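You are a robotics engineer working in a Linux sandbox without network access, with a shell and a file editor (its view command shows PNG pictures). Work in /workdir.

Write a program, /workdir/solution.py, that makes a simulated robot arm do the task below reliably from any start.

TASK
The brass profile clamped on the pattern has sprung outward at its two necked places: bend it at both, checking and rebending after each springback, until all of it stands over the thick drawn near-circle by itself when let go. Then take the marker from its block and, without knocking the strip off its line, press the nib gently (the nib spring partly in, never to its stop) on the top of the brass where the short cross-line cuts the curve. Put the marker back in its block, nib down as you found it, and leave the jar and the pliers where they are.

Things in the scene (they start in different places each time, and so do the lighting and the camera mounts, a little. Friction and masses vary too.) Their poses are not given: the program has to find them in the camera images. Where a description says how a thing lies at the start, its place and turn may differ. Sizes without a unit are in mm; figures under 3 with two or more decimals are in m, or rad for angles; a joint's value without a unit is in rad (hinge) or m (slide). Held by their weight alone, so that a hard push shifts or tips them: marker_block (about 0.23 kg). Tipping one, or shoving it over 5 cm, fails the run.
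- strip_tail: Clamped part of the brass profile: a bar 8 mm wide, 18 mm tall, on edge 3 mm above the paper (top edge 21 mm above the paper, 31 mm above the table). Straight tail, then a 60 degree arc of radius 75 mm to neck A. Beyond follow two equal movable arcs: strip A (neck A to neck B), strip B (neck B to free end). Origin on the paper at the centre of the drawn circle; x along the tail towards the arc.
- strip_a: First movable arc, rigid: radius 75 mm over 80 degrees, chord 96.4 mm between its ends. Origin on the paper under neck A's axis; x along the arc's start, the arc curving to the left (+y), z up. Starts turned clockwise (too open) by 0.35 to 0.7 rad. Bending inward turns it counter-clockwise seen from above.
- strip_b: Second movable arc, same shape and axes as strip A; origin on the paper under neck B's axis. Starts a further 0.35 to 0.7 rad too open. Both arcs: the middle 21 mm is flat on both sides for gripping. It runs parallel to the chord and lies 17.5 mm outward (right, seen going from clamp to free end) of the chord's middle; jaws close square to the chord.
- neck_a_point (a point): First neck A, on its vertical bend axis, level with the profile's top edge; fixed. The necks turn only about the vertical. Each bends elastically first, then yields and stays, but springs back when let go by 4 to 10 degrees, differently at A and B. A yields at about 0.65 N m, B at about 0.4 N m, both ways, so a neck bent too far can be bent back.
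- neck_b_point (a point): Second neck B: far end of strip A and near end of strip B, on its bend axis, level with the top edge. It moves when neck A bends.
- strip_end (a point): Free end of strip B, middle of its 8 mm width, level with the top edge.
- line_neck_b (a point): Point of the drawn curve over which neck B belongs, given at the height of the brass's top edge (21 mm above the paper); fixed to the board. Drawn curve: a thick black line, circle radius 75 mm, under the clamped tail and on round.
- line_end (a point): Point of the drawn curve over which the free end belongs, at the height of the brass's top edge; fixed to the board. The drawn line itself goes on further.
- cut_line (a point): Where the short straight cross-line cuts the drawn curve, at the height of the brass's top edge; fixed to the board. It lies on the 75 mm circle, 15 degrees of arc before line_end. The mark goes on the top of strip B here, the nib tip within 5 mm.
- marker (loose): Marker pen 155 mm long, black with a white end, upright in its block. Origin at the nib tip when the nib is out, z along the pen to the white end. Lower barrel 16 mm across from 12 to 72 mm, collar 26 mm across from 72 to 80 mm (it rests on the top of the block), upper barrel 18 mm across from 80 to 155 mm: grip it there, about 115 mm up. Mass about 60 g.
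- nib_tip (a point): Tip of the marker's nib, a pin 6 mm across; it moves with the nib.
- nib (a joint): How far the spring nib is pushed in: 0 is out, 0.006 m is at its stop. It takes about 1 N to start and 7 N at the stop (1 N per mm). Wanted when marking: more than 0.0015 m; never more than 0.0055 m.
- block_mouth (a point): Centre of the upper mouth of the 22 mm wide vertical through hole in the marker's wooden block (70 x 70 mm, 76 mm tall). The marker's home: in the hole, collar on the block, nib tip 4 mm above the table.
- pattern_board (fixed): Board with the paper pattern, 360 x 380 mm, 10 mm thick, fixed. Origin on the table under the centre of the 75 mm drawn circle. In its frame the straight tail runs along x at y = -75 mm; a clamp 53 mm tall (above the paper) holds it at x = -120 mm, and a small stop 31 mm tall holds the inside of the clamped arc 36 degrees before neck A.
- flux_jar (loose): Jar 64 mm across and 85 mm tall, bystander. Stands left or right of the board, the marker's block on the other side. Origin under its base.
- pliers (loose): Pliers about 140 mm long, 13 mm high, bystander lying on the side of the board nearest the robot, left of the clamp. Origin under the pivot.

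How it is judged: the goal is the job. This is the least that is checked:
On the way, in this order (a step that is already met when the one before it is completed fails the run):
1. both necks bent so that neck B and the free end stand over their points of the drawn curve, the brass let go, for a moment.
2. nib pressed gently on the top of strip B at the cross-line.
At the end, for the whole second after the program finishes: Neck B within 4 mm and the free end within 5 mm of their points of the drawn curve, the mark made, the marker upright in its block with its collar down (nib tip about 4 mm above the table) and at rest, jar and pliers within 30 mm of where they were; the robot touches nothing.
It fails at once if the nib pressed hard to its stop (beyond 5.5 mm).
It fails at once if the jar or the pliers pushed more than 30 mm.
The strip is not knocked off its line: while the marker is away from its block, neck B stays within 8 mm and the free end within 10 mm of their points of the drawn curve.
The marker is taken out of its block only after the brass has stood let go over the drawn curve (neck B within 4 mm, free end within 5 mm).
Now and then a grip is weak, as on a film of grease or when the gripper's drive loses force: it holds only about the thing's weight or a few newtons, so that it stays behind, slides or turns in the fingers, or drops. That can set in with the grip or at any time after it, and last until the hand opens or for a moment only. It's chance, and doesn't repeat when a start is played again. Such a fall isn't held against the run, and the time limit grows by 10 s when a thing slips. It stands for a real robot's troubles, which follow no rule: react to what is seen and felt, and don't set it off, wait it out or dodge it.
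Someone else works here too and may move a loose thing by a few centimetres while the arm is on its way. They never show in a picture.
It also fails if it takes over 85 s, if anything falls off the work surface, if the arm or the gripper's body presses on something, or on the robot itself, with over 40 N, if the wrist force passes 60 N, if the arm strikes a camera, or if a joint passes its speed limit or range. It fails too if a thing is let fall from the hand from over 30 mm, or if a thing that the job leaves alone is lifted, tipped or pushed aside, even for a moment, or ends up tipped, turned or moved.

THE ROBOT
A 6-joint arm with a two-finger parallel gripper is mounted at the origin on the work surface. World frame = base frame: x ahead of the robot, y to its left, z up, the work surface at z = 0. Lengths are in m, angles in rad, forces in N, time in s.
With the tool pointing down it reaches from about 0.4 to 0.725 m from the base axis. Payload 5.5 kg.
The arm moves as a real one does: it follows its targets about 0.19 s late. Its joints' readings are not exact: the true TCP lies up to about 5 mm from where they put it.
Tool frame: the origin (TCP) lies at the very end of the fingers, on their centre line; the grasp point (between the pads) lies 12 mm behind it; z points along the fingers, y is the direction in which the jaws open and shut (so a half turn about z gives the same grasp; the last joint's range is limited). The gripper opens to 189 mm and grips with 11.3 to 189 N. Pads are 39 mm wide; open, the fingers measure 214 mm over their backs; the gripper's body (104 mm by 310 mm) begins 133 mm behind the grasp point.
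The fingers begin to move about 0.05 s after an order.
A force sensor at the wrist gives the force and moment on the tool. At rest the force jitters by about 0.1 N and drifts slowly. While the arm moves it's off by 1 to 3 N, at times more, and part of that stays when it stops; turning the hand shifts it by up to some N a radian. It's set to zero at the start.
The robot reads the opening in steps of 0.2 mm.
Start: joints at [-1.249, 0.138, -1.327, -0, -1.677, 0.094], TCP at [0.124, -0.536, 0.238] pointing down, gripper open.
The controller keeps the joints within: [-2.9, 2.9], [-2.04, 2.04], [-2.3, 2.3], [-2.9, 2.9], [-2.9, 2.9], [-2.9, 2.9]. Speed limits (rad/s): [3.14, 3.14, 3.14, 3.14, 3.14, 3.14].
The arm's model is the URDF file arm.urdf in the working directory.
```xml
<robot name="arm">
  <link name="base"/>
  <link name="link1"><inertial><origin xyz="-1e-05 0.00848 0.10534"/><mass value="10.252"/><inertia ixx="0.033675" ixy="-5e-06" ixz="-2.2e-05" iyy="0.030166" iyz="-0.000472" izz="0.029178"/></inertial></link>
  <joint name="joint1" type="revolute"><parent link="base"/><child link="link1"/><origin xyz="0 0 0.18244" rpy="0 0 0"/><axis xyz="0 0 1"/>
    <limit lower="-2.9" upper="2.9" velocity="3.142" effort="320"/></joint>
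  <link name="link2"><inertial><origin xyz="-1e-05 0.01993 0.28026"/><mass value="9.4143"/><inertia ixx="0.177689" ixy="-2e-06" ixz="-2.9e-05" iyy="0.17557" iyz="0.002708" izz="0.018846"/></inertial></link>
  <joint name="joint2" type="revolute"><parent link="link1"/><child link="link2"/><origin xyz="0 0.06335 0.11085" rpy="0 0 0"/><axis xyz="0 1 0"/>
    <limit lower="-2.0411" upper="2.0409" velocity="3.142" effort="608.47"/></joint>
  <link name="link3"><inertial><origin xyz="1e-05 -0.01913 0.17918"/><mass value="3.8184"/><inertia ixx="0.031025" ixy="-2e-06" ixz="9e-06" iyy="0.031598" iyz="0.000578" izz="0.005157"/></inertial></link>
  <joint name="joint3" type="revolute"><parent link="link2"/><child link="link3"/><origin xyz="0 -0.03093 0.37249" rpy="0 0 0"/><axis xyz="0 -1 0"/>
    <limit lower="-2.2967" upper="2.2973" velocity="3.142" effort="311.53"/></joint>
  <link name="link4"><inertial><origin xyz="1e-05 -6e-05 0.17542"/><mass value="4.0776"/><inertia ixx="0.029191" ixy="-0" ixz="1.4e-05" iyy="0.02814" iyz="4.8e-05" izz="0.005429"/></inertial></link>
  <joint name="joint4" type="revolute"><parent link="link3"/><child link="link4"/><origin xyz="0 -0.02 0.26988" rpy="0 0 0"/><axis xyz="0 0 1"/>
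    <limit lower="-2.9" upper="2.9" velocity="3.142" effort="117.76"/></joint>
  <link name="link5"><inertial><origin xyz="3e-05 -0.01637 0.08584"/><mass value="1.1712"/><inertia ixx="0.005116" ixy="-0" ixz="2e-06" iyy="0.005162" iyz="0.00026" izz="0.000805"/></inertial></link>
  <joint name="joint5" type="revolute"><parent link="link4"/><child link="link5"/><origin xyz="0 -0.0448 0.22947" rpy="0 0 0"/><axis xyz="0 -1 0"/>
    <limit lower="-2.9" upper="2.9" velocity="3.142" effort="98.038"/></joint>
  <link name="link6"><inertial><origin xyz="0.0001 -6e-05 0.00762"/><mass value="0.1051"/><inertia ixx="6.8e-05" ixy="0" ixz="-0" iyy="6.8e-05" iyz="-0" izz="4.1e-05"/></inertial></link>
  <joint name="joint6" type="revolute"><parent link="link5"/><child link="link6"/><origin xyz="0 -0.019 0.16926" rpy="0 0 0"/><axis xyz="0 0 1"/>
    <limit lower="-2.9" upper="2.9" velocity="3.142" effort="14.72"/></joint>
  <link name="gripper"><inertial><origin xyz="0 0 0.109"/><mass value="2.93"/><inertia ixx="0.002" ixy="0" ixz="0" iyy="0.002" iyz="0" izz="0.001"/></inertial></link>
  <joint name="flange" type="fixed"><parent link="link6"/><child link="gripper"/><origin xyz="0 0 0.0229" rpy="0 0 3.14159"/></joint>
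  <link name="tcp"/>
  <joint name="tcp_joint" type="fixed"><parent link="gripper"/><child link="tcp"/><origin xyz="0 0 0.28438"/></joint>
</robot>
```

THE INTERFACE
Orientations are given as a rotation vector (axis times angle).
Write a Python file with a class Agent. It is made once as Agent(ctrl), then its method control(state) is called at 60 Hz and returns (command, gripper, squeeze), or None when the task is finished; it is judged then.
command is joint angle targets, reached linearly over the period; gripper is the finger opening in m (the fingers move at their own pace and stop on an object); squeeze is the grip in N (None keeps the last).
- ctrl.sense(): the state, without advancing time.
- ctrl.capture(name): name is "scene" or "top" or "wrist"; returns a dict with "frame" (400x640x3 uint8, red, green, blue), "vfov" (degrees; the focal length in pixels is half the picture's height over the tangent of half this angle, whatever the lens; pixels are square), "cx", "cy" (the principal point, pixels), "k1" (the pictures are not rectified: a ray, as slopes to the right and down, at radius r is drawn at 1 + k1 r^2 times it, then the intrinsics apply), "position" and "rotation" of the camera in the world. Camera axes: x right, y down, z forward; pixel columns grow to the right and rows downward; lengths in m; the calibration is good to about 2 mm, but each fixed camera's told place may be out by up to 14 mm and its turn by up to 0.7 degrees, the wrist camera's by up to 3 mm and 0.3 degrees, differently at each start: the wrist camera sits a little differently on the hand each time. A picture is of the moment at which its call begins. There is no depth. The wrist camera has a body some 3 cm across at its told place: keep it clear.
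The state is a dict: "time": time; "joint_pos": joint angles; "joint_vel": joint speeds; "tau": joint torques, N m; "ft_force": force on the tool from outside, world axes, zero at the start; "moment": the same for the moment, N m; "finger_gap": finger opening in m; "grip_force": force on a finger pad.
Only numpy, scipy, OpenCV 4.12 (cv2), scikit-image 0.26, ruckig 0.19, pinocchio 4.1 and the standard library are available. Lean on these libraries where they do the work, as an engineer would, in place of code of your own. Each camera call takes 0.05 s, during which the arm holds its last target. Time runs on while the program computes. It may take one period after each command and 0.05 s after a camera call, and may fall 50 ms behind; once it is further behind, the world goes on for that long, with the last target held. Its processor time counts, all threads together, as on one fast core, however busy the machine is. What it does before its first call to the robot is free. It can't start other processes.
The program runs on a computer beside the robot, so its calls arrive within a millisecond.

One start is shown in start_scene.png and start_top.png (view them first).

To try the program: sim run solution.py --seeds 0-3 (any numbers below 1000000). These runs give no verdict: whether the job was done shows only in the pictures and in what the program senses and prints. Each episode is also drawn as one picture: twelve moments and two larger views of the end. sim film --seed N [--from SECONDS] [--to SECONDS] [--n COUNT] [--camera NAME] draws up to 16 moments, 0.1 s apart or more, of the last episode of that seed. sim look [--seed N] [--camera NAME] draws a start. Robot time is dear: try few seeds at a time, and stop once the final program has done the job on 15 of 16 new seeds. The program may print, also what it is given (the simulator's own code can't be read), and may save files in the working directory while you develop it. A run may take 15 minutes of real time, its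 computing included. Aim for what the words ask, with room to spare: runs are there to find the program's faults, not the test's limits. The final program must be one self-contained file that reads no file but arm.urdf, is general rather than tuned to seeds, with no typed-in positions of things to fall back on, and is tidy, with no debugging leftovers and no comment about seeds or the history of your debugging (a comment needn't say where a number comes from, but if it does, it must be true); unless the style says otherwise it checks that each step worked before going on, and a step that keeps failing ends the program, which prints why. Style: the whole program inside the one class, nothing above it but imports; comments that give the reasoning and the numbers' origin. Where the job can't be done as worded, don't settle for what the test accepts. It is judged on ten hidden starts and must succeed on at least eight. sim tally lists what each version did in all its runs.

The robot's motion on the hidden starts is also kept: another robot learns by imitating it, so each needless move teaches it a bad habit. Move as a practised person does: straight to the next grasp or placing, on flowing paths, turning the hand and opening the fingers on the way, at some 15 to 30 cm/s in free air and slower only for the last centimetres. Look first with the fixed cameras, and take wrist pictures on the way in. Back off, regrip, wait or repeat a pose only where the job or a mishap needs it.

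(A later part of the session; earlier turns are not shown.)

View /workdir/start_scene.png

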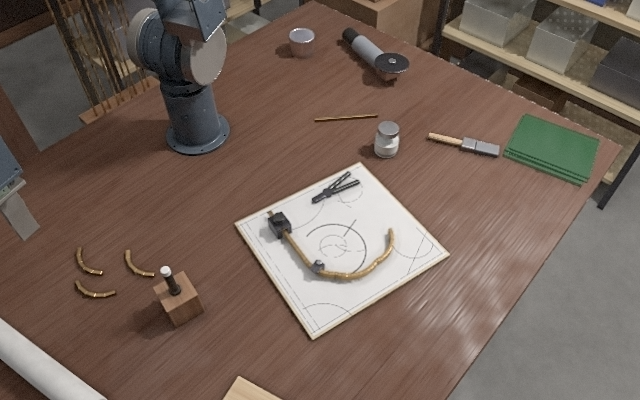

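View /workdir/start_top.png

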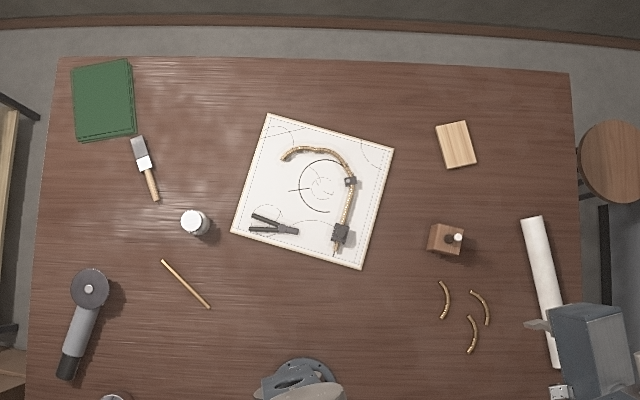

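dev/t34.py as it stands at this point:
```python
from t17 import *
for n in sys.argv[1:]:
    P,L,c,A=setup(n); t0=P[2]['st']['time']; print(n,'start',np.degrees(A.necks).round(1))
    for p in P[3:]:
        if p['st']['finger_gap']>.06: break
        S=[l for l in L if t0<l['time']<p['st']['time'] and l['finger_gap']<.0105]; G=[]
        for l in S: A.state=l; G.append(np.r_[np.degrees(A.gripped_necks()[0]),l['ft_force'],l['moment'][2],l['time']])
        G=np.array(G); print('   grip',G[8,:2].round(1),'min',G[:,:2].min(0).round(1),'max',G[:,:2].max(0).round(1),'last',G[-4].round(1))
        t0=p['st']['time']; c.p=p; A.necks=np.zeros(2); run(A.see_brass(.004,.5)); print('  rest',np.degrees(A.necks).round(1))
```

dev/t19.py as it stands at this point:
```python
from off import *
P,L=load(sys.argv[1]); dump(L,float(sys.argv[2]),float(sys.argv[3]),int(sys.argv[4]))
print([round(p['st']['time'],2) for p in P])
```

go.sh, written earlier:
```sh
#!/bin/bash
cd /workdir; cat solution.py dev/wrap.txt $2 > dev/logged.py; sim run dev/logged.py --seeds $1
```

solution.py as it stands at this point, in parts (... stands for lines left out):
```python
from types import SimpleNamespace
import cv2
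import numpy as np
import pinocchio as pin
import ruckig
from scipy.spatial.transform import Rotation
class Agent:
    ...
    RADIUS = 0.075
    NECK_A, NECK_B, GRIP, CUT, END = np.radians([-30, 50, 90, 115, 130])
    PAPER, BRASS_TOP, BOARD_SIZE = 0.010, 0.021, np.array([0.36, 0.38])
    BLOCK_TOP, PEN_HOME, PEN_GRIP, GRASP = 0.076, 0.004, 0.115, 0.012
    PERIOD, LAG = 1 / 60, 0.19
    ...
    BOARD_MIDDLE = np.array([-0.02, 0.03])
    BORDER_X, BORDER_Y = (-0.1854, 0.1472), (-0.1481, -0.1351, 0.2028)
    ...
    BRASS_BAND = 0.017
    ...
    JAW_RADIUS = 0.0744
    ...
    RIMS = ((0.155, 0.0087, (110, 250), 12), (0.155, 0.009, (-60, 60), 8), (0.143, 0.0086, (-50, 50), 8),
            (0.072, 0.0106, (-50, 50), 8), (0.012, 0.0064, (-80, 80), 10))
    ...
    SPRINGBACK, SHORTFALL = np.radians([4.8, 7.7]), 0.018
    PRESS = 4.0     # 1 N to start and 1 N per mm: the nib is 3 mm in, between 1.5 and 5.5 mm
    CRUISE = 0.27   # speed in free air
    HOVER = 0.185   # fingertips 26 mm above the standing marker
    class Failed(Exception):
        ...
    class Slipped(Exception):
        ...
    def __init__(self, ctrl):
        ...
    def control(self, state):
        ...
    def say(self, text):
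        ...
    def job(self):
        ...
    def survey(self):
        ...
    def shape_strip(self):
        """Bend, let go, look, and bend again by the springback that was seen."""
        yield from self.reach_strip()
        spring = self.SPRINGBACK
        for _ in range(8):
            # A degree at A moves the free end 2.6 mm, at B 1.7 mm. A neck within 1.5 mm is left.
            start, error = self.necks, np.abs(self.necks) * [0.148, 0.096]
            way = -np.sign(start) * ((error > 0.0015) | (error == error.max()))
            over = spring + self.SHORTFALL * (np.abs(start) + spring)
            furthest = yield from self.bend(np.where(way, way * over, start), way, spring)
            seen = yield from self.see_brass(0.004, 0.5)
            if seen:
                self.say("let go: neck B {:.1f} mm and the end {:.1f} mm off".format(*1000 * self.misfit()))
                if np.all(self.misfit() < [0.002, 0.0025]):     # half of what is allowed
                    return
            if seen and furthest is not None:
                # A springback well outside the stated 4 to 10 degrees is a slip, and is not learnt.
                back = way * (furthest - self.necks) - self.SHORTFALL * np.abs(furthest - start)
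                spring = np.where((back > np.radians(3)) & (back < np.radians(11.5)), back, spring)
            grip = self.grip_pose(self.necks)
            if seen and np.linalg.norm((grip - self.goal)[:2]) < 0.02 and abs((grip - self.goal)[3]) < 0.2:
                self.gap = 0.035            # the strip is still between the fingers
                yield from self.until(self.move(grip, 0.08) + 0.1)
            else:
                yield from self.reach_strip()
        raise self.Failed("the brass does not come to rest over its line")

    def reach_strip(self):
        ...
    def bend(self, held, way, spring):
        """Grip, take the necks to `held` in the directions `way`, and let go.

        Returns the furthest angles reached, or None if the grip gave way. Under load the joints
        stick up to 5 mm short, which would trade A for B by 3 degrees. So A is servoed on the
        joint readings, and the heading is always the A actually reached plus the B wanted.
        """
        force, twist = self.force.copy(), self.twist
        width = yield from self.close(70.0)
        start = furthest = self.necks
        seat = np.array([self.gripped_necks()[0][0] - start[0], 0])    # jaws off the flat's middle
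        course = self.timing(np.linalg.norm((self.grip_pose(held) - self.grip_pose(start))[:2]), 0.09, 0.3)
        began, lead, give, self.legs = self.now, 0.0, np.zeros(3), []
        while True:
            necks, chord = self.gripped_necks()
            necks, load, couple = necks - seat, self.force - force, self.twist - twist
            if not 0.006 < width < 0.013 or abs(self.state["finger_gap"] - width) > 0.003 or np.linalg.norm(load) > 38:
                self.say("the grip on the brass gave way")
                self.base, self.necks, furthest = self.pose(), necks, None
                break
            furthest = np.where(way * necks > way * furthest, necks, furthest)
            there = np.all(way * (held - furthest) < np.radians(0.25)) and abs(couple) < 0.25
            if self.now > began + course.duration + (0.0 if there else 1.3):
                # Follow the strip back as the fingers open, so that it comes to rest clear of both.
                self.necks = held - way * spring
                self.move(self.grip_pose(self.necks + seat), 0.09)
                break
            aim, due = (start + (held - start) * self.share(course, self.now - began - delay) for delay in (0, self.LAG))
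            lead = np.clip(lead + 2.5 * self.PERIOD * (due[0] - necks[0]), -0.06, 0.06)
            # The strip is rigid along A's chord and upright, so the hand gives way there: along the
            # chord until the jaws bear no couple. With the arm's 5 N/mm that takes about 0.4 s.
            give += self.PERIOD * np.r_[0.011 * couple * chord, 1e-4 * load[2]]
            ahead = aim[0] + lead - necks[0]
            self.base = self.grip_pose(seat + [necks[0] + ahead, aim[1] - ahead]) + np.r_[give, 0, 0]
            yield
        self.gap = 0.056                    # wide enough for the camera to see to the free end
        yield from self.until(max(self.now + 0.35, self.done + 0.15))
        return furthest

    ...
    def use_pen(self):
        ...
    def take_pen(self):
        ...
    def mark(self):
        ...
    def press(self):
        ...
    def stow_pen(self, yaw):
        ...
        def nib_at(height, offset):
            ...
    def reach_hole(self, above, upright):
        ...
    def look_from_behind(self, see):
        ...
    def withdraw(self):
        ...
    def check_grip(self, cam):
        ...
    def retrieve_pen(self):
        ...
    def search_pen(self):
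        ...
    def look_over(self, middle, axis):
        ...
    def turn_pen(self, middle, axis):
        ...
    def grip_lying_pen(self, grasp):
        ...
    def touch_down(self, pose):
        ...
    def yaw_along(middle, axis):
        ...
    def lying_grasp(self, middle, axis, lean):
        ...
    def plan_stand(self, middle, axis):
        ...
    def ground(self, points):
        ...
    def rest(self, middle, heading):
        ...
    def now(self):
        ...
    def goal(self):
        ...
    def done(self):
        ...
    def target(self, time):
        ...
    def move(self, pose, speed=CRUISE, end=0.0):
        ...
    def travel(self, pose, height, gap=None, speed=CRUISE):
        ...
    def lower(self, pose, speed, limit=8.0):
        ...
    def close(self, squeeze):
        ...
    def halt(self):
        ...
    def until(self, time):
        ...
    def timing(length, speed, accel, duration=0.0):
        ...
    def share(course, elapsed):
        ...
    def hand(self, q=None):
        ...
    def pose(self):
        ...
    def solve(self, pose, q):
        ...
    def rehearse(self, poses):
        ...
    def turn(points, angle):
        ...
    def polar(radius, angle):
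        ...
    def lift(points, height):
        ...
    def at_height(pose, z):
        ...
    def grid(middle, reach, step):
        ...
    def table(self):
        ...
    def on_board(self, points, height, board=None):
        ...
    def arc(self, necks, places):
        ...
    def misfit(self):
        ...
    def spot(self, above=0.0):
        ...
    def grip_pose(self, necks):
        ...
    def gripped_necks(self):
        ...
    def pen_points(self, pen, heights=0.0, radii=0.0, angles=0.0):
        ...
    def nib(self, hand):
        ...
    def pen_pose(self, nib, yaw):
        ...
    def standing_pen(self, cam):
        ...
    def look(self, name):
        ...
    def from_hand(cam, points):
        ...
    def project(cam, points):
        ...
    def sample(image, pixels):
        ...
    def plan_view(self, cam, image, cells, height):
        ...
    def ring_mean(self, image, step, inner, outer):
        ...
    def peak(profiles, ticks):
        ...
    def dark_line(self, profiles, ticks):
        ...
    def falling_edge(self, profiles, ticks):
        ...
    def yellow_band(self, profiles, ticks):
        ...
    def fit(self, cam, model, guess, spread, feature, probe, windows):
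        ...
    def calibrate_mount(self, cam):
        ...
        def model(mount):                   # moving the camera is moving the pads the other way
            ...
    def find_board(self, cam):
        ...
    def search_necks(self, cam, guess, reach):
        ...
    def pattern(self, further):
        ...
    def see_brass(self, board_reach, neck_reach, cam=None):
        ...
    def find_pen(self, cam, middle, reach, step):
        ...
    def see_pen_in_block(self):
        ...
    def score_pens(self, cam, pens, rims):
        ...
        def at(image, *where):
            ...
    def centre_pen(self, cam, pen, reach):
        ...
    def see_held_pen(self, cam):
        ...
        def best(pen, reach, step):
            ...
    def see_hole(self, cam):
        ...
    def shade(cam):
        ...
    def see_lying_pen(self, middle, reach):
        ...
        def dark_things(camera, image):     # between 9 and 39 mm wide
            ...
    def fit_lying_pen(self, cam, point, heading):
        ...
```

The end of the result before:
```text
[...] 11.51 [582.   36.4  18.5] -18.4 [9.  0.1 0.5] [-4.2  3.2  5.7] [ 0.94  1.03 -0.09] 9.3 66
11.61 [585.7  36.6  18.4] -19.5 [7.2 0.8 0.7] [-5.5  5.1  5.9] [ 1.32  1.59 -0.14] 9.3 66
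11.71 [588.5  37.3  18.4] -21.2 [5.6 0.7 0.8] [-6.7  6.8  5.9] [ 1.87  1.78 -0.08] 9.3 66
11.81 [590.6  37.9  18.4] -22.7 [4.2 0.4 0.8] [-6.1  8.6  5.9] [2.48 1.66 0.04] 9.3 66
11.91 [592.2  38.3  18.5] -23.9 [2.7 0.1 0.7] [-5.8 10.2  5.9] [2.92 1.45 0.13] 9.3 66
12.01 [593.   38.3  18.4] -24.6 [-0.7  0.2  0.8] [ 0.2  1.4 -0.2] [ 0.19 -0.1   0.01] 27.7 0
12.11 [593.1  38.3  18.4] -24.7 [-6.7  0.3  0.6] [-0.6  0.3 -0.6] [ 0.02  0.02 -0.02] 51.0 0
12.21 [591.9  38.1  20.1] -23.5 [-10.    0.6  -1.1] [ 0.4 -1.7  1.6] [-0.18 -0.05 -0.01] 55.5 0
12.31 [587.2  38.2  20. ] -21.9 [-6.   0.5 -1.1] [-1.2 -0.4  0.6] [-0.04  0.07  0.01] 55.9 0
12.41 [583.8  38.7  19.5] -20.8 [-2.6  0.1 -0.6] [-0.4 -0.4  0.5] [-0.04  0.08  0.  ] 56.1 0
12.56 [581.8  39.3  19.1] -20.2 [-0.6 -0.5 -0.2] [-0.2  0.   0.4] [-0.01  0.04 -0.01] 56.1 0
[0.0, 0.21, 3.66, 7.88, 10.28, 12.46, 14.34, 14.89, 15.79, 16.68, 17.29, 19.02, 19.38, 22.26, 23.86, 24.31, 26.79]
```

```bash
cd /workdir && python - <<'E'
s=open('solution.py').read()
def rep(a,b):
    global s
    assert s.count(a)==1,(s.count(a),a); s=s.replace(a,b)
rep('''        spring = self.SPRINGBACK
''','''        # Learnt for each direction apart, since it takes in any error in the hand's readings.
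        inward = outward = self.SPRINGBACK
''')
rep('''            over = spring +''','''            spring = np.where(way > 0, inward, outward)
            over = spring +''')
rep('''                spring = np.where((back > np.radians(3)) & (back < np.radians(11.5)), back, spring)
''','''                spring = np.where((back > np.radians(3)) & (back < np.radians(11.5)), back, spring)
                inward, outward = np.where(way > 0, spring, inward), np.where(way < 0, spring, outward)
''')
rep('''        began, lead, give, self.legs = self.now, 0.0, np.zeros(3), []
''','''        began, lead, give, self.legs = self.now, 0.0, np.zeros(3), []
        # The heading trails A by the arm's lag. That would overbend a B going the other way, so it waits.
        waits = (0.0, 0.5 if way[0] * way[1] < 0 else 0.0)

        def wanted(time):
            return start + (held - start) * [self.share(course, time - began - wait) for wait in waits]

''')
rep('''began + course.duration + (0.0 if there else 1.3):''','''began + course.duration + waits[1] + (0.0 if there else 1.3):''')
rep('''            aim, due = (start + (held - start) * self.share(course, self.now - began - delay) for delay in (0, self.LAG))
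''','''            aim, due = wanted(self.now), wanted(self.now - self.LAG)
''')
open('solution.py','w').write(s)
E
dev/go.sh 11 dev/h_over.txt; sed -n 1,560p solution.py
```

```text
seed 11: ran (33.81 s, 0.09 s of it while the program computed)
  peaks (forces smoothed over 0.04 s; joint_speed as a share of its limit): {'wrist_N': 21.93, 'joint_speed': 0.43}
  printed:
    LOG 0758
      7.8 s  let go: neck B 3.5 mm and the end 3.6 mm off
     10.6 s  let go: neck B 4.2 mm and the end 4.5 mm off
     13.4 s  let go: neck B 2.0 mm and the end 2.5 mm off
     15.5 s  let go: neck B 1.6 mm and the end 3.0 mm off
     18.0 s  let go: neck B 0.9 mm and the end 1.0 mm off
     27.3 s  marked with 3.7 N
     32.5 s  finished: neck B 1.3 mm and the end 1.8 mm off
seed 11 drawn, picture: /workdir/pics/film_46_11.png
1 run
from types import SimpleNamespace

import cv2
import numpy as np
import pinocchio as pin
import ruckig
from scipy.spatial.transform import Rotation


class Agent:
    """Bends the brass profile onto its drawn circle, marks it, and puts the marker back.

    One grip on the middle of strip B governs both necks: the hand's place sets neck A and its
    heading sets A + B. The wrist camera sees the strip between the opened fingers, so each
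    springback is measured without the hand leaving it. The fixed cameras can be 25 mm out and
    only say where to go; all fine work is relative to the wrist camera, calibrated on the pads.

    The job is a generator that runs one step per control period. Used throughout (m, rad, N, s):
      pose   x, y, z, yaw, pitch of the TCP; pitch 0 points down, the camera is on the yaw side
      board  x, y, z, yaw and two tilts of the drawn circle's centre, on the paper
      necks  the angles of necks A and B; 0 is on the line, positive is inward
      pen    the marker in the tool frame: x, y of its axis level with the grasp point, the
             length from there to the nib, and its turn about the jaw direction
    """

    # From the task's description. Places on the circle are angles from the board's x axis.
    RADIUS = 0.075
    NECK_A, NECK_B, GRIP, CUT, END = np.radians([-30, 50, 90, 115, 130])
    PAPER, BRASS_TOP, BOARD_SIZE = 0.010, 0.021, np.array([0.36, 0.38])
    BLOCK_TOP, PEN_HOME, PEN_GRIP, GRASP = 0.076, 0.004, 0.115, 0.012
    PERIOD, LAG = 1 / 60, 0.19

    # The pattern as measured in pictures, in its own frame: board's middle and border lines.
    BOARD_MIDDLE = np.array([-0.02, 0.03])
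    BORDER_X, BORDER_Y = (-0.1854, 0.1472), (-0.1481, -0.1351, 0.2028)
    # The brass shows its top and a dimmer side. Views from different places agree best when the
    # middle of its yellow band is taken to be this high above the paper.
    BRASS_BAND = 0.017
    # The inner pad bridges the curve, so the jaws shut at 9.3 mm, centred inside the strip's line.
    JAW_RADIUS = 0.0744
    # The marker's rims as the wrist camera sees them: height above the nib, apparent radius, arc
    # in degrees from the camera's side, samples. White end (three), collar, end of the barrel.
    RIMS = ((0.155, 0.0087, (110, 250), 12), (0.155, 0.009, (-60, 60), 8), (0.143, 0.0086, (-50, 50), 8),
            (0.072, 0.0106, (-50, 50), 8), (0.012, 0.0064, (-80, 80), 10))

    # Means over trial bends: the springback of necks A and B, and the share of the hand's travel
    # that the strip does not follow. Only a first guess: each bend measures the springback anew.
    SPRINGBACK, SHORTFALL = np.radians([4.8, 7.7]), 0.018
    PRESS = 4.0     # 1 N to start and 1 N per mm: the nib is 3 mm in, between 1.5 and 5.5 mm
    CRUISE = 0.27   # speed in free air
    HOVER = 0.185   # fingertips 26 mm above the standing marker

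    class Failed(Exception):
        """A step keeps failing, so the program ends."""

    class Slipped(Exception):
        """The marker has moved in the fingers or left them."""

    def __init__(self, ctrl):
        cv2.setNumThreads(1)
        self.model = pin.buildModelFromUrdf("arm.urdf")
        self.data, self.tcp = self.model.createData(), self.model.getFrameId("tcp")
        self.ctrl, self.state = ctrl, ctrl.sense()
        self.q, self.sent = np.array(self.state["joint_pos"]), self.now
        self.base, self.legs = self.pose(), []          # the target is base plus the legs under way
        self.gap, self.squeeze = self.state["finger_gap"], 40.0
        self.force, self.twist = np.zeros(3), 0.0       # smoothed wrist force and vertical moment
        self.mount = np.zeros(4)                        # wrist camera's shift and roll on the hand
        self.top = None                                 # the top camera's picture of the start
        self.board = self.necks = self.home = None      # home: x, y of the marker's hole
        self.pen, self.pushed = None, 0.0               # pushed: how far a press may have slid it up
        self.marked = self.lost = self.wary = False     # wary: the marker's hold is known less well
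        self.script = self.job()

    def control(self, state):
        self.state = state
        self.force += 0.4 * (state["ft_force"] - self.force)
        self.twist += 0.4 * (state["moment"][2] - self.twist)
        try:
            if self.pen is not None and state["finger_gap"] < 0.012:    # the barrel holds 17 mm
                self.pen, self.lost = None, True
                self.script.throw(self.Slipped("the marker has left the fingers"))
            elif self.pen is not None and not self.wary and state["grip_force"] < 0.7 * self.squeeze:
                self.script.throw(self.Slipped("the grip on the marker has lost its force"))
            else:
                next(self.script)
        except StopIteration:
            return None
        except self.Failed as why:
            self.say(f"stopped: {why}")
            return None
        # Whatever is asked, the joints stay inside their range and under 2.5 rad/s.
        most = 2.5 * max(self.now - self.sent, self.PERIOD)
        step = self.solve(self.target(self.now + self.PERIOD), self.q) - self.q
        limit = self.model.upperPositionLimit - 0.03
        self.q, self.sent = np.clip(self.q + np.clip(step, -most, most), -limit, limit), self.now
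        return self.q, self.gap, self.squeeze

    def say(self, text):
        print(f"{self.now:5.1f} s  {text}")

    # ---------------------------------------------------------------------------------- the job

    def job(self):
        self.survey()
        yield from self.shape_strip()
        yield from self.use_pen()
        if np.any(self.misfit() > [0.0032, 0.0042]):    # last seen after the mark; allowed: 4 and 5
            self.say("the brass has left its line")
            yield from self.shape_strip()
            yield from self.until(self.move(self.at_height(self.goal, 0.07)) + self.LAG)
        self.say("finished: neck B {:.1f} mm and the end {:.1f} mm off".format(*1000 * self.misfit()))

    def survey(self):
        """Rough places of everything from the top camera, while the arm is still out of its view."""
        self.top = self.look("top")
        self.board = self.find_board(self.top)
        self.necks = self.search_necks(self.top, np.full(2, -0.525), 0.25)  # each is 0.35 to 0.7 open
        self.home = self.find_pen(self.top, self.board[:2], (0.27, 0.57), 0.003)
        if self.home is None:
            self.home = self.find_pen(self.look("scene"), self.board[:2], (0.27, 0.57), 0.003)
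        if self.home is None:
            raise self.Failed("neither fixed camera shows the marker in its block")
        self.calibrate_mount(self.look("wrist"))

    # -------------------------------------------------------------------------------- the brass

    def shape_strip(self):
        """Bend, let go, look, and bend again by the springback that was seen."""
        yield from self.reach_strip()
        # Learnt for each direction apart, since it takes in any error in the hand's readings.
        inward = outward = self.SPRINGBACK
        for _ in range(8):
            # A degree at A moves the free end 2.6 mm, at B 1.7 mm. A neck within 1.5 mm is left.
            start, error = self.necks, np.abs(self.necks) * [0.148, 0.096]
            way = -np.sign(start) * ((error > 0.0015) | (error == error.max()))
            spring = np.where(way > 0, inward, outward)
            over = spring + self.SHORTFALL * (np.abs(start) + spring)
            furthest = yield from self.bend(np.where(way, way * over, start), way, spring)
            seen = yield from self.see_brass(0.004, 0.5)
            if seen:
                self.say("let go: neck B {:.1f} mm and the end {:.1f} mm off".format(*1000 * self.misfit()))
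                if np.all(self.misfit() < [0.002, 0.0025]):     # half of what is allowed
                    return
            if seen and furthest is not None:
                # A springback well outside the stated 4 to 10 degrees is a slip, and is not learnt.
                back = way * (furthest - self.necks) - self.SHORTFALL * np.abs(furthest - start)
                spring = np.where((back > np.radians(3)) & (back < np.radians(11.5)), back, spring)
                inward, outward = np.where(way > 0, spring, inward), np.where(way < 0, spring, outward)
            grip = self.grip_pose(self.necks)
            if seen and np.linalg.norm((grip - self.goal)[:2]) < 0.02 and abs((grip - self.goal)[3]) < 0.2:
                self.gap = 0.035            # the strip is still between the fingers
                yield from self.until(self.move(grip, 0.08) + 0.1)
            else:
                yield from self.reach_strip()
        raise self.Failed("the brass does not come to rest over its line")

    def reach_strip(self):
        """Swing in and down round strip B, correcting the aim from a wrist picture on the way."""
        for _ in range(3):
            arrive = yield from self.travel(self.grip_pose(self.necks), 0.12, 0.06)
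            yield from self.until(arrive - 0.8)         # by then the hand is past the tall things
            self.move(self.at_height(self.goal, 0.06))
            yield from self.until(arrive - 0.08)
            if (yield from self.see_brass(0.044, 0.25)) or (yield from self.see_brass(0.044, 0.5)):
                grip = self.grip_pose(self.necks)
                aligned = self.move(self.at_height(grip, 0.06), 0.15)
                yield from self.until(max(aligned - 0.25, self.done - 0.4))
                if (yield from self.lower(grip, 0.1)):
                    return
        raise self.Failed("could not get the fingers round strip B")

    def bend(self, held, way, spring):
        """Grip, take the necks to `held` in the directions `way`, and let go.

        Returns the furthest angles reached, or None if the grip gave way. Under load the joints
        stick up to 5 mm short, which would trade A for B by 3 degrees. So A is servoed on the
        joint readings, and the heading is always the A actually reached plus the B wanted.
        """
        force, twist = self.force.copy(), self.twist
        width = yield from self.close(70.0)
        start = furthest = self.necks
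        seat = np.array([self.gripped_necks()[0][0] - start[0], 0])    # jaws off the flat's middle
        course = self.timing(np.linalg.norm((self.grip_pose(held) - self.grip_pose(start))[:2]), 0.09, 0.3)
        began, lead, give, self.legs = self.now, 0.0, np.zeros(3), []
        # The heading trails A by the arm's lag. That would overbend a B going the other way, so it waits.
        waits = (0.0, 0.5 if way[0] * way[1] < 0 else 0.0)

        def wanted(time):
            return start + (held - start) * [self.share(course, time - began - wait) for wait in waits]

        while True:
            necks, chord = self.gripped_necks()
            necks, load, couple = necks - seat, self.force - force, self.twist - twist
            if not 0.006 < width < 0.013 or abs(self.state["finger_gap"] - width) > 0.003 or np.linalg.norm(load) > 38:
                self.say("the grip on the brass gave way")
                self.base, self.necks, furthest = self.pose(), necks, None
                break
            furthest = np.where(way * necks > way * furthest, necks, furthest)
            there = np.all(way * (held - furthest) < np.radians(0.25)) and abs(couple) < 0.25
            if self.now > began + course.duration + waits[1] + (0.0 if there else 1.3):
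                # Follow the strip back as the fingers open, so that it comes to rest clear of both.
                self.necks = held - way * spring
                self.move(self.grip_pose(self.necks + seat), 0.09)
                break
            aim, due = wanted(self.now), wanted(self.now - self.LAG)
            lead = np.clip(lead + 2.5 * self.PERIOD * (due[0] - necks[0]), -0.06, 0.06)
            # The strip is rigid along A's chord and upright, so the hand gives way there: along the
            # chord until the jaws bear no couple. With the arm's 5 N/mm that takes about 0.4 s.
            give += self.PERIOD * np.r_[0.011 * couple * chord, 1e-4 * load[2]]
            ahead = aim[0] + lead - necks[0]
            self.base = self.grip_pose(seat + [necks[0] + ahead, aim[1] - ahead]) + np.r_[give, 0, 0]
            yield
        self.gap = 0.056                    # wide enough for the camera to see to the free end
        yield from self.until(max(self.now + 0.35, self.done + 0.15))
        return furthest

    # ------------------------------------------------------------------------------- the marker

    def use_pen(self):
        """Mark and put back. After any slip the marker goes home first, to be gripped afresh."""
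        for _ in range(8):
            try:
                if self.lost:
                    yield from self.retrieve_pen()
                elif self.pen is not None:
                    # The hand must not go down before it has stopped and its hold has been seen.
                    yield from self.until(self.now + 0.35)
                    yield from self.see_held_pen(self.look("wrist"))
                    yield from self.stow_pen(self.goal[3])
                if not self.marked:
                    yield from self.take_pen()
                    yield from self.mark()
                    yield from self.stow_pen(self.goal[3])
                yield from self.withdraw()
                return
            except self.Slipped as what:
                self.say(what)
                self.halt()
                self.wary = True
        raise self.Failed("the marker keeps slipping")

    def take_pen(self):
        """Look three times on the way in, as the block may be moved at any moment."""
        yaw = self.board[3] + self.CUT - np.pi / 2      # along the strip at the mark
        height = self.table + self.PEN_HOME + self.PEN_GRIP - self.GRASP
        over = np.linalg.norm(self.goal[:2] - self.home) < 0.015 and abs(self.goal[4]) < 0.1
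        for _ in range(4):
            arrive = yield from self.travel(np.r_[self.home, 0, yaw, 0], 0 if over else self.table + self.HOVER, 0.09)
            over = False
            if arrive - self.now > 0.7:
                yield from self.until(arrive - 0.65)
                if (yield from self.see_pen_in_block()):
< truncated lines 267-305 >
...))
        yield from self.until(arrive - 0.3)
        yield from self.check_grip(self.look("wrist"))
        self.move(self.pen_pose(self.spot(0.03), yaw), 0.15)
        yield from self.until(arrive + 0.05)
        cam = self.look("wrist")
        yield from self.check_grip(cam)
        if not ((yield from self.see_brass(0.006, 0.05, cam)) or (yield from self.see_brass(0.012, 0.15))):
            raise self.Failed("the strip is not to be seen under the marker")
        yield from self.until(self.move(self.pen_pose(self.spot(0.009), yaw), 0.1) - 0.1)
        yield from self.press()

    def press(self):
        """Servo on the nib's force: the strip's height is not known well enough to go by travel."""
        surface, give_up = self.spot()[2], self.now + 5
        readings, steady = [], 0
        while steady < 12:
            height = self.nib(self.hand())[2] - surface
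            # The sensor's error depends on the motion, so its zero is taken while creeping down,
            # just before the nib can touch.
            if height > 0.004 or not readings:
                readings.append(self.force[2])
            push = self.force[2] - np.median(readings[-10:])
            steady = steady + 1 if abs(push - self.PRESS) < 0.6 else 0
            # At 12 mm/s the target is at most 2.3 mm, or 2.3 N, ahead of the lagging arm.
            self.base[2] -= self.PERIOD * np.clip(0.003 * (self.PRESS - push), -0.012, 0.012)
            self.pushed = max(0.0, -height - 0.005)
            if height < -0.012 or self.now > give_up:   # a sound press took 7 mm in trials
                raise self.Slipped("the nib does not take up the press")
            yield
        self.marked = True
        self.say(f"marked with {push:.1f} N")

    def stow_pen(self, yaw):
        """Put the marker into its hole and let go. The barrel has 3 mm of play."""
        def nib_at(height, offset):
            return self.pen_pose(np.r_[self.home + self.polar(offset, yaw), self.table + height], yaw)

        upright = abs(self.pen[3]) < 0.5                # otherwise it was picked up lying
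        # The camera judges least well along its own direction, so that is where retries aim off.
        for offset in (0, -0.003, 0.003, -0.006, 0.006, -0.009, 0.009):
            nib = self.nib(self.hand())
            if offset or np.linalg.norm(nib[:2] - self.home) > 0.008 or nib[2] > self.table + self.BLOCK_TOP:
                yield from self.reach_hole(lambda: nib_at(self.BLOCK_TOP + 0.025, offset), upright)
                if self.wary:
                    yield from self.until(self.move(nib_at(self.BLOCK_TOP + 0.008, offset), 0.08) + 0.3)
            entered = nib_at(self.BLOCK_TOP - 0.018, offset)    # the nib and the barrel's end are in
            if self.wary and self.goal[2] > entered[2] and not (yield from self.lower(entered, 0.016, 2.2)):
                continue
            self.squeeze = 20.0 if upright else 40.0    # a slide, rather than a hard push, on a miss
            yield from self.lower(nib_at(self.PEN_HOME + 0.003 * self.wary, offset), 0.12)
            if self.nib(self.hand())[2] < self.table + 0.02:
                self.gap, self.pen = 0.07, None
                yield from self.until(self.now + 0.2)
                return
            self.wary = True
        raise self.Failed("the marker does not go into its hole")

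    def reach_hole(self, above, upright):
        """Carry the marker to the pose above(), which follows the hole and the hold as they are seen."""
        far = np.linalg.norm((above() - self.goal)[:2]) > 0.15
        arrive = yield from self.travel(above(), above()[2], speed=self.CRUISE if upright else 0.18)
        if far and upright:
            yield from self.see_brass(0.006, 0.15)      # is it still on its line?
        for _ in range(3):
            # First from a little way off, where the marker does not hide the hole, then from above.
            for early in (0.35, -0.1) if far and upright else (-0.1,):
                yield from self.until(max(arrive - early, self.done - 0.4))
                cam = self.look("wrist")
                if upright and (yield from self.see_held_pen(cam)):
                    self.wary = True
                seen = yield from self.see_hole(cam)
                if np.linalg.norm(above() - self.goal) > 0.001:
                    self.move(above(), 0.15)
            if seen or not upright:                     # a leaning hand may not see the block's top
                yield from self.until(self.done - 0.15)
                return
            if not (yield from self.look_from_behind(lambda: self.see_hole(self.look("wrist")))):
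                break
            arrive, far = self.move(above(), 0.15), False
        raise self.Failed("the marker's hole is not to be seen")

    def look_from_behind(self, see):
        """Draw back, so that the fingers no longer hide a block that has been moved, and look."""
        back = np.r_[self.polar(-0.07, self.goal[3]), 0.03, 0, 0]
        yield from self.until(self.move(self.goal + back) + 0.1)
        return (yield from see())

    def withdraw(self):
        yield from self.until(self.move(self.at_height(self.goal, self.table + self.HOVER)))
        if abs(self.goal[4]) > 0.1:
            yield from self.until(self.move(np.r_[self.home, self.goal[2:4], 0], 0.18) + 0.1)
        if not ((yield from self.see_pen_in_block()) or (yield from self.look_from_behind(self.see_pen_in_block))):
            self.lost = True
            raise self.Slipped("the marker does not stand in its block")
        yield from self.until(self.done + 0.1)

    def check_grip(self, cam):
        if (yield from self.see_held_pen(cam)):
            raise self.Slipped("the marker has moved in the fingers")

    # -------------------------------------------------------------------------- a fallen marker

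    def retrieve_pen(self):
        """Find the lost marker and, unless it stayed in its block, stand it there again.

        It is gripped with the hand leaning, so that leaning the other way stands it up. That
        suits only a marker lying across the arm's reach; any other is turned first.
        """
        lying = yield from self.search_pen()
        if lying is None:
            self.lost = False
            return
        for _ in range(3):
            middle, axis = yield from self.look_over(*lying)
            plan = self.plan_stand(middle, axis)
            if plan is not None:
                break
            lying = yield from self.turn_pen(middle, axis)
        else:
            raise self.Failed("the arm cannot stand the fallen marker up")
        grasp, yaw = plan
        yield from self.grip_lying_pen(grasp)
        hand = self.hand()
        nib, along = hand.actInv(middle + 0.0775 * axis), hand.rotation.T @ axis
        length = (nib[2] + self.GRASP) / along[2]
        self.pen = np.array([nib[0] - length * along[0], 0, length, np.arctan2(along[0], along[2])])
        self.lost = False
        yield from self.stow_pen(yaw)

    def search_pen(self):
        """Middle and axis of the marker where it lies, or None if it stands in its block."""
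        self.gap, yaw = 0.09, self.goal[3]
        yield from self.until(self.now + 0.4)
        for place in (self.goal[:2], (self.home + self.board[:2]) / 2, self.home, self.board[:2]):
            if (yield from self.see_pen_in_block()):
                return None
            # The hand hides all behind its fingers, so it stays short of the place.
            arrive = yield from self.travel(np.r_[place - self.polar(0.1, yaw), 0, yaw, 0], 0.22)
            yield from self.until(arrive + 0.3)
            lying = yield from self.see_lying_pen(place, 0.27)
            if lying is not None:
                return lying
        raise self.Failed("the fallen marker is not to be seen lying free")

    def look_over(self, middle, axis):
        """See the lying marker again, with the camera close above it and the jaws in line."""
        yaw, _ = self.yaw_along(middle, axis)
        above = np.r_[middle[:2] - self.polar(0.09, yaw), 0.14, yaw, 0]
        if self.rehearse([above]) is None:
            raise self.Failed("the fallen marker is out of reach")
        yield from self.until((yield from self.travel(above, above[2], 0.044)) - 0.7)
        yield from self.until(max(self.move(above), self.done) + 0.25)
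        lying = yield from self.see_lying_pen(middle[:2], 0.12)
        if lying is None:
            raise self.Slipped("the marker is no longer where it was seen")
        return lying

    def turn_pen(self, middle, axis):
        """Lay the marker across the arm's reach on the board's bare far corner; returns how it lies."""
        yield from self.grip_lying_pen(self.lying_grasp(middle, axis, 0))
        heading = np.arctan2(axis[1], axis[0])
        turn = (self.board[3] - heading) % np.pi - np.pi / 2
        place = self.on_board(np.array([0.1, 0.12]), 0)
        down = np.r_[place[:2] + self.turn(self.goal[:2] - middle[:2], turn), place[2] - 0.005, self.goal[3] + turn, 0]
        yield from self.until((yield from self.travel(down, 0.11, speed=0.2)) - 0.3)    # over the block
        yield from self.touch_down(down)
        self.gap = 0.044
        yield from self.until(self.now + 0.2)
        return self.rest(place[:2], heading + turn)

    def grip_lying_pen(self, grasp):
        if self.rehearse([grasp]) is None:
            raise self.Failed("the fallen marker is out of reach")
        yield from self.until(self.move(self.at_height(grasp, 0.11), 0.2) - 0.3)
        yield from self.touch_down(grasp)
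        if not 0.014 < (yield from self.close(60.0)) < 0.02:
            raise self.Slipped("the fingers missed the marker")

    def touch_down(self, pose):
        """Go down until the fingertips meet the ground, and stay just off it."""
        if not (yield from self.lower(self.at_height(pose, pose[2] + 0.015), 0.1)):
            raise self.Failed("something is in the way of the fingers")
        if not (yield from self.lower(pose, 0.012, 3.0)):
            yield from self.until(self.now + 0.3)

    @staticmethod
    def yaw_along(middle, axis):
        """A yaw in line with the marker that leaves the last joint room; +1 if towards the nib, else -1."""
        bearing = np.arctan2(middle[1], middle[0])
        swing = (np.arctan2(axis[1], axis[0]) - bearing + np.pi) % (2 * np.pi) - np.pi
        return (bearing + swing, 1) if abs(swing) < 2.5 else (bearing + swing - np.pi * np.sign(swing), -1)

    def lying_grasp(self, middle, axis, lean):
        """The pose that grips the upper barrel, where the fingers can reach deepest beside it."""
        yaw, way = self.yaw_along(middle, axis)
        pitch = -way * (lean + np.arcsin(axis[2]))
        fingers = self.turn(self.grid(0, (0.018, 0.033), 0.003).reshape(-1, 2), yaw)
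        places = [middle + (0.0775 - height) * axis for height in (0.115, 0.105, 0.13)]
        depths = [min(0.009, place[2] - self.ground(place[:2] + fingers).max()) for place in places]
        if max(depths) < 0:
            raise self.Failed("there is no room for the fingers beside the fallen marker")
        # The pads' low rear corner aims 5 mm into the ground. Leaning, only their corner grips.
        corner = places[np.argmax(depths)] - (0.006 if lean else 0.0195) * axis - [0, 0, 0.016]
        return np.r_[corner + Rotation.from_euler("yz", [pitch, yaw]).apply([way * 0.0195, 0, 0]), yaw, pitch]

    def plan_stand(self, middle, axis):
        """The leaning grasp, and the yaw at the block that needs least joint motion; or None."""
        behind = middle[:2] - self.turn(self.grid([0.08, 0], (0.03, 0.04), 0.01), np.arctan2(axis[1], axis[0]))
        # The hand must not lean on the clamp or the block, and needs its camera on the nib's side.
        if self.ground(behind).max() > middle[2] + 0.025 or self.yaw_along(middle, axis)[1] < 0:
            return None
        bearing = np.arctan2(self.home[1], self.home[0])
        for lean in np.radians([30, 22]):
            grasp, plans = self.lying_grasp(middle, axis, lean), []
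            for yaw in bearing + np.radians([-130, -110, -90, -70, 70, 90, 110, 130]):
                stood = np.r_[self.home, 0.21, yaw, np.pi / 2 - lean]
                motion = self.rehearse([grasp, self.at_height(grasp, 0.21), stood, self.at_height(stood, 0.11)])
                if motion is not None:
                    plans.append((motion, yaw))
            if plans:
                return grasp, min(plans)[1]
        return None

    def ground(self, points):
        """Height of the board, brass, stop, clamp or block under these points, else of the table."""
        local = self.turn(points - self.board[:2], -self.board[3])
        x, y = local[..., 0], local[..., 1]
        angle = np.arctan2(y, x)
        curve = (np.abs(np.hypot(x, y) - self.RADIUS) < 0.005) & (angle > -np.pi / 2) & (angle < self.END)
        tail = (np.abs(y + self.RADIUS) < 0.005) & (x > -0.17) & (x < 0)
        stop = np.linalg.norm(local - self.polar(0.07, self.NECK_A - np.radians(36)), axis=-1) < 0.014
        clamp = np.abs(local - [-0.12, -self.RADIUS]).max(-1) < 0.022
        board = (np.abs(local - self.BOARD_MIDDLE) < self.BOARD_SIZE / 2).all(-1)
        block = np.linalg.norm(points - self.home, axis=-1) < 0.036
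        return self.table + np.select([block, clamp, stop, curve | tail, board], [0.076, 0.063, 0.041, 0.031, 0.01])

    def rest(self, middle, heading):
        """Middle and axis (towards the nib) of a marker that lies here with its weight lowest."""
        heights = np.arange(0, 0.156, 0.002)
        radii = np.select([heights < 0.012, heights < 0.072, heights < 0.081], [0.003, 0.008, 0.013], 0.009)
        lowest = self.ground(middle + self.polar(0.0775 - heights, heading)) + radii
        slopes = np.linspace(-0.5, 0.5, 201)
        weight_at = 0.085                   # centre of mass, from the volumes of its parts
        levels = (lowest - slopes[:, None] * (weight_at - heights)).max(1)
        slope = slopes[levels.argmin()]
        return np.r_[middle, levels.min() + slope * (weight_at - 0.0775)], np.r_[self.polar(1, heading), slope] / np.hypot(1, slope)

    # ----------------------------------------------------------------------------------- motion
    # A move is a straight, jerk-limited leg added to those under way. Overlapping legs round the
    # corners, and a correction from a picture blends in without a stop.

    @property
    def now(self):
        return self.state["time"]

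    @property
    def goal(self):
        return self.target(np.inf)

    @property
    def done(self):
        return max([self.now] + [leg.end for leg in self.legs])

    def target(self, time):
        return self.base + sum(leg.shift * self.share(leg.course, time - leg.start) for leg in self.legs)

    def move(self, pose, speed=CRUISE, end=0.0):
        """Start a leg that brings the goal to `pose`, ending no sooner than `end`; returns its end."""
```

```bash
cd /workdir && python dev/t34.py 0758; python dev/t19.py 0758 8.3 10.2 6; python dev/t19.py 0758 13.6 15.3 6
```

```text
0758 start [-23.6 -37.6]
   grip [-23.7 -37.4] min [-23.8 -37.6] max [ 4.2 10.7] last [ 4.1 10.6  2.4  7.8  3.7  0.   6.8]
  rest [-2.1  1.7]
   grip [-2.1  1.9] min [ -2.4 -11. ] max [8.4 2.1] last [  8.2 -10.7  11.8 -11.5   0.    0.2   9.9]
  rest [ 2.5 -4.1]
   grip [ 1.8 -3.5] min [-6.3 -4.5] max [2.4 8.7] last [-5.5  7.9 -8.6  8.6  3.7 -0.2 12.7]
  rest [ 1.2 -0.4]
   grip [ 0.9 -0.1] min [-7.  -0.7] max [1.3 3.7] last [-6.5  2.9 -5.8 12.1  4.8  0.2 14.8]
  rest [-1.  -0.3]
   grip [-0.6 -0.5] min [-0.6 -3.4] max [ 6.3 -0.4] last [  6.3  -0.8   8.7 -10.1  -1.9  -0.2  17.3]
  rest [ 0.5 -0.4]
8.31 [502.6  24.9  17.2] -12.0 [-0.3 -1.4  0.2] [0.4 0.1 0.1] [-0.05  0.02 -0.02] 20.8 0
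8.41 [502.3  24.6  17.2] -12.1 [ 0.  -1.   0.2] [ 0.  -5.8 -0.3] [-1.75 -0.03 -0.18] 9.3 67
8.51 [502.4  24.5  17.3] -12.1 [-0.4 -1.1  0.1] [ 0.4 -4.1 -0.4] [-1.29 -0.07 -0.12] 9.3 67
8.61 [502.5  24.4  17.3] -12.1 [-2.9 -0.9  0.1] [ 0.4 -1.3 -0. ] [-0.39 -0.11  0.02] 9.3 68
8.71 [502.5  24.3  17.3] -12.2 [-7.6 -0.7  0.1] [ 0.9  0.1 -1.4] [ 0.   -0.19  0.09] 9.3 68
8.81 [502.3  24.3  18.9] -12.3 [-12.4  -0.9  -1.6] [ 2.2 -0.9 -2.9] [-0.12 -0.21  0.05] 9.3 68
8.91 [497.7  23.7  19. ] -12.3 [-11.7  -2.2  -1.7] [ 5.1 10.4 -2.7] [ 3.35 -1.45  0.84] 9.5 70
9.01 [493.3  23.   19.3] -11.3 [-9.1 -2.3 -2. ] [ 8.1  7.5 -3.2] [ 2.51 -2.36  0.84] 9.5 70
9.11 [489.8  22.2  19.3] -9.5 [-6.2 -0.5 -2.1] [ 9.4 -5.7 -5.1] [-1.5  -2.75  0.23] 9.3 70
9.21 [487.6  21.6  19.2] -8.4 [-3.   2.6 -2. ] [ 10.4 -11.9  -5.2] [-3.36 -2.93 -0.03] 9.3 69
9.31 [487.   21.6  19.2] -9.2 [-0.9  5.2 -2. ] [11.2 -4.1 -4.2] [-0.99 -3.12  0.43] 9.3 70
9.41 [486.9  23.   19.2] -11.5 [-0.2  5.1 -2. ] [11.3  1.3 -4.1] [ 0.43 -3.3   0.76] 9.5 70
9.51 [486.9  24.7  19.1] -13.6 [-0.   3.9 -2. ] [12.7 -0.9 -3.6] [-0.23 -3.47  0.68] 9.5 70
9.61 [486.5  25.6  18.7] -14.5 [ 0.7  3.5 -1.6] [11.8 -5.7 -3.2] [-1.73 -3.5   0.47] 9.3 70
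9.71 [486.3  25.9  18.2] -14.6 [ 1.7  3.5 -1.2] [ 12.3 -10.4  -2.4] [-3.21 -3.71  0.28] 9.3 70
9.81 [485.9  25.9  17.6] -14.5 [ 2.7  3.8 -0.6] [ 12.5 -10.3  -0.6] [-3.17 -3.78  0.29] 9.3 70
9.91 [486.1  25.9  17.2] -14.4 [ 3.3  4.1 -0.2] [ 11.8 -11.5   0. ] [-3.6  -3.74  0.21] 9.3 70
10.01 [486.4  26.3  17. ] -14.3 [3.8 3.2 0.1] [-0.7  0.9  0.4] [0.12 0.12 0.01] 15.9 0
10.11 [486.7  26.7  16.4] -14.1 [7.3 0.1 0.8] [-0.4  0.3  0.1] [0.03 0.12 0.01] 41.9 0
[0.0, 0.14, 3.33, 7.66, 10.46, 13.28, 15.44, 17.88, 19.88, 20.43, 21.21, 21.93, 22.54, 24.46, 24.81, 27.73, 29.51, 29.96, 32.34]
13.61 [499.8  23.8  17.5] -12.5 [-3.5 -0.8  0. ] [0.4 0.2 0. ] [-0.02 -0.02 -0.01] 35.9 0
13.71 [498.   23.4  17.5] -11.9 [-2.  -0.5  0. ] [-0.1 -0.1  0. ] [-0.02  0.06  0.  ] 35.1 0
13.81 [496.7  23.2  17.5] -11.4 [-0.7 -0.3 -0. ] [-0.2  0.1  0.2] [-0.04  0.07 -0.  ] 34.9 0
13.91 [496.3  23.1  17.5] -11.2 [-0.2 -0.1 -0. ] [0.5 0.1 0.1] [-0.05  0.04 -0.02] 20.8 0
14.01 [496.4  23.3  17.6] -11.1 [-0.4 -0.3 -0.1] [1.  5.4 0.7] [ 1.55 -0.15  0.3 ] 9.5 67
14.11 [496.5  23.3  17.7] -11.1 [ 0.3  0.1 -0.2] [0.3 4.5 0.2] [ 1.3  -0.07  0.28] 9.5 67
14.21 [496.5  23.3  17.7] -11.1 [ 1.9  0.3 -0.2] [0.6 3.2 0.2] [ 0.9  -0.11  0.22] 9.5 67
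14.31 [496.5  23.4  17.7] -11.2 [ 5.4  0.3 -0.2] [0.5 3.7 1.5] [ 1.06 -0.11  0.25] 9.5 67
14.41 [496.1  23.4  16.1] -11.2 [10.1  0.   1.5] [-0.8  7.1  3.7] [ 1.98 -0.21  0.4 ] 9.5 67
14.51 [498.9  23.8  15.7] -11.2 [11.6  0.8  1.9] [-2.5  1.3  5.1] [0.27 0.5  0.01] 9.5 67
14.61 [503.7  24.2  15.8] -11.6 [9.6 2.  1.8] [-4.9 -1.8  4.3] [-0.92  1.62 -0.37] 9.3 68
14.71 [507.5  24.8  15.9] -13.3 [7.4 2.1 1.8] [-7.8  5.1  4.9] [ 1.09  2.2  -0.13] 9.3 67
14.81 [510.7  25.6  16.1] -15.2 [5.3 2.3 1.6] [-6.1 11.8  4.8] [3.21 1.82 0.21] 9.5 67
14.91 [512.9  26.3  16.2] -16.9 [2.7 1.5 1.5] [-7.5 -3.7  4. ] [-0.88  2.01 -0.12] 12.8 3
15.01 [514.1  26.5  16.4] -17.9 [-3.   0.2  1.2] [0.4 0.4 0.3] [ 0.07 -0.02  0.  ] 37.2 0
15.11 [514.4  26.6  16.9] -17.7 [-10.2  -1.4   0.7] [ 0.8 -0.1 -2.1] [-0.04 -0.03 -0.03] 53.5 0
15.21 [512.7  26.3  19.1] -16.1 [-12.8  -2.1  -1.6] [0.2 0.3 0.1] [-0.01 -0.04 -0.01] 55.7 0
[0.0, 0.14, 3.33, 7.66, 10.46, 13.28, 15.44, 17.88, 19.88, 20.43, 21.21, 21.93, 22.54, 24.46, 24.81, 27.73, 29.51, 29.96, 32.34]
```

```bash
cd /workdir && python - <<'E'
s=open('solution.py').read()
def rep(a,b):
    global s
    assert s.count(a)==1,(s.count(a),a); s=s.replace(a,b)
rep('''        # The heading trails A by the arm's lag. That would overbend a B going the other way, so it waits.
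        waits = (0.0, 0.5 if way[0] * way[1] < 0 else 0.0)

        def wanted(time):
            return start + (held - start) * [self.share(course, time - began - wait) for wait in waits]

''','')
rep('''began + course.duration + waits[1] + (0.0 if there else 1.3):''','''began + course.duration + (0.0 if there else 1.3):''')
rep('''            aim, due = wanted(self.now), wanted(self.now - self.LAG)
''','''            aim, due = (start + (held - start) * self.share(course, self.now - began - delay) for delay in (0, self.LAG))
''')
rep('''            # A degree at A moves the free end 2.6 mm, at B 1.7 mm. A neck within 1.5 mm is left.
            start, error = self.necks, np.abs(self.necks) * [0.148, 0.096]
            way = -np.sign(start) * ((error > 0.0015) | (error == error.max()))
''','''            # A degree at A moves the free end 2.6 mm, at B 1.7 mm. The worse neck is bent, and the
            # other too if it is 1.5 mm out the same way: opposed bends disturb each other.
            start, error = self.necks, np.abs(self.necks) * [0.148, 0.096]
            way = -np.sign(start) * ((error == error.max()) | (error > 0.0015) & (start[0] * start[1] > 0))
''')
open('solution.py','w').write(s)
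E
dev/go.sh 11,15 dev/h_over.txt; python dev/t34.py 0758 9968
```

```text
seed 11: ran (30.33 s, 0.08 s of it while the program computed)
  peaks (forces smoothed over 0.04 s; joint_speed as a share of its limit): {'wrist_N': 19.08, 'joint_speed': 0.43}
  printed:
    LOG 0758
      7.7 s  let go: neck B 3.4 mm and the end 3.5 mm off
     10.0 s  let go: neck B 0.6 mm and the end 3.7 mm off
     12.1 s  let go: neck B 0.4 mm and the end 4.8 mm off
     14.4 s  let go: neck B 0.6 mm and the end 1.1 mm off
     23.8 s  marked with 3.7 N
     29.0 s  finished: neck B 1.0 mm and the end 1.0 mm off
seed 15: ran (28.22 s, 0.1 s of it while the program computed)
  peaks (forces smoothed over 0.04 s; joint_speed as a share of its limit): {'wrist_N': 16.1, 'joint_speed': 0.34}
  printed:
    LOG 9968
      7.9 s  let go: neck B 3.4 mm and the end 5.7 mm off
     10.3 s  let go: neck B 2.6 mm and the end 3.7 mm off
     12.5 s  let go: neck B 1.7 mm and the end 2.5 mm off
     21.8 s  marked with 3.6 N
     26.9 s  finished: neck B 2.4 mm and the end 3.7 mm off
seed 11 drawn, picture: /workdir/pics/film_48_11.png
seed 15 drawn, picture: /workdir/pics/film_48_15.png
2 run
0758 start [-23.6 -37.6]
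   grip [-23.7 -37.4] min [-23.8 -37.6] max [ 4.2 10.7] last [ 4.2 10.6  2.5  7.9  3.9  0.   6.8]
  rest [-2.   1.7]
   grip [-2.   1.9] min [-2.3 -2.4] max [6.2 2.1] last [  5.9  -1.1   9.6 -11.7  -5.3  -0.1   9.2]
  rest [0.3 1.7]
   grip [0.4 1.6] min [  0.1 -10.2] max [0.5 1.7] last [  0.2 -10.    4.2  -9.8  -1.1   0.1  11.2]
  rest [ 0.2 -3.1]
   grip [ 0.7 -3.5] min [ 0.2 -3.6] max [0.8 8.1] last [ 0.8  8.  -3.2  9.5  2.1  0.  13.7]
  rest [ 0.4 -1. ]
9968 start [-31.6 -22.9]
   grip [-32.  -22.6] min [-32.  -22.9] max [5.5 8.3] last [ 5.3  8.1  2.3  4.3  1.9 -0.1  7. ]
  rest [-2.  -0.4]
   grip [-1.9 -0.4] min [-2.1 -4.4] max [ 7.7 -0.2] last [  7.5  -3.3   7.7 -12.9  -4.9  -0.1   9.6]
  rest [ 1.5 -0.2]
   grip [0.6 0.6] min [-6.  -0.2] max [0.9 3. ] last [-5.8  1.4 -5.6  9.5  5.9  0.1 11.8]
  rest [ 1.  -0.2]
```

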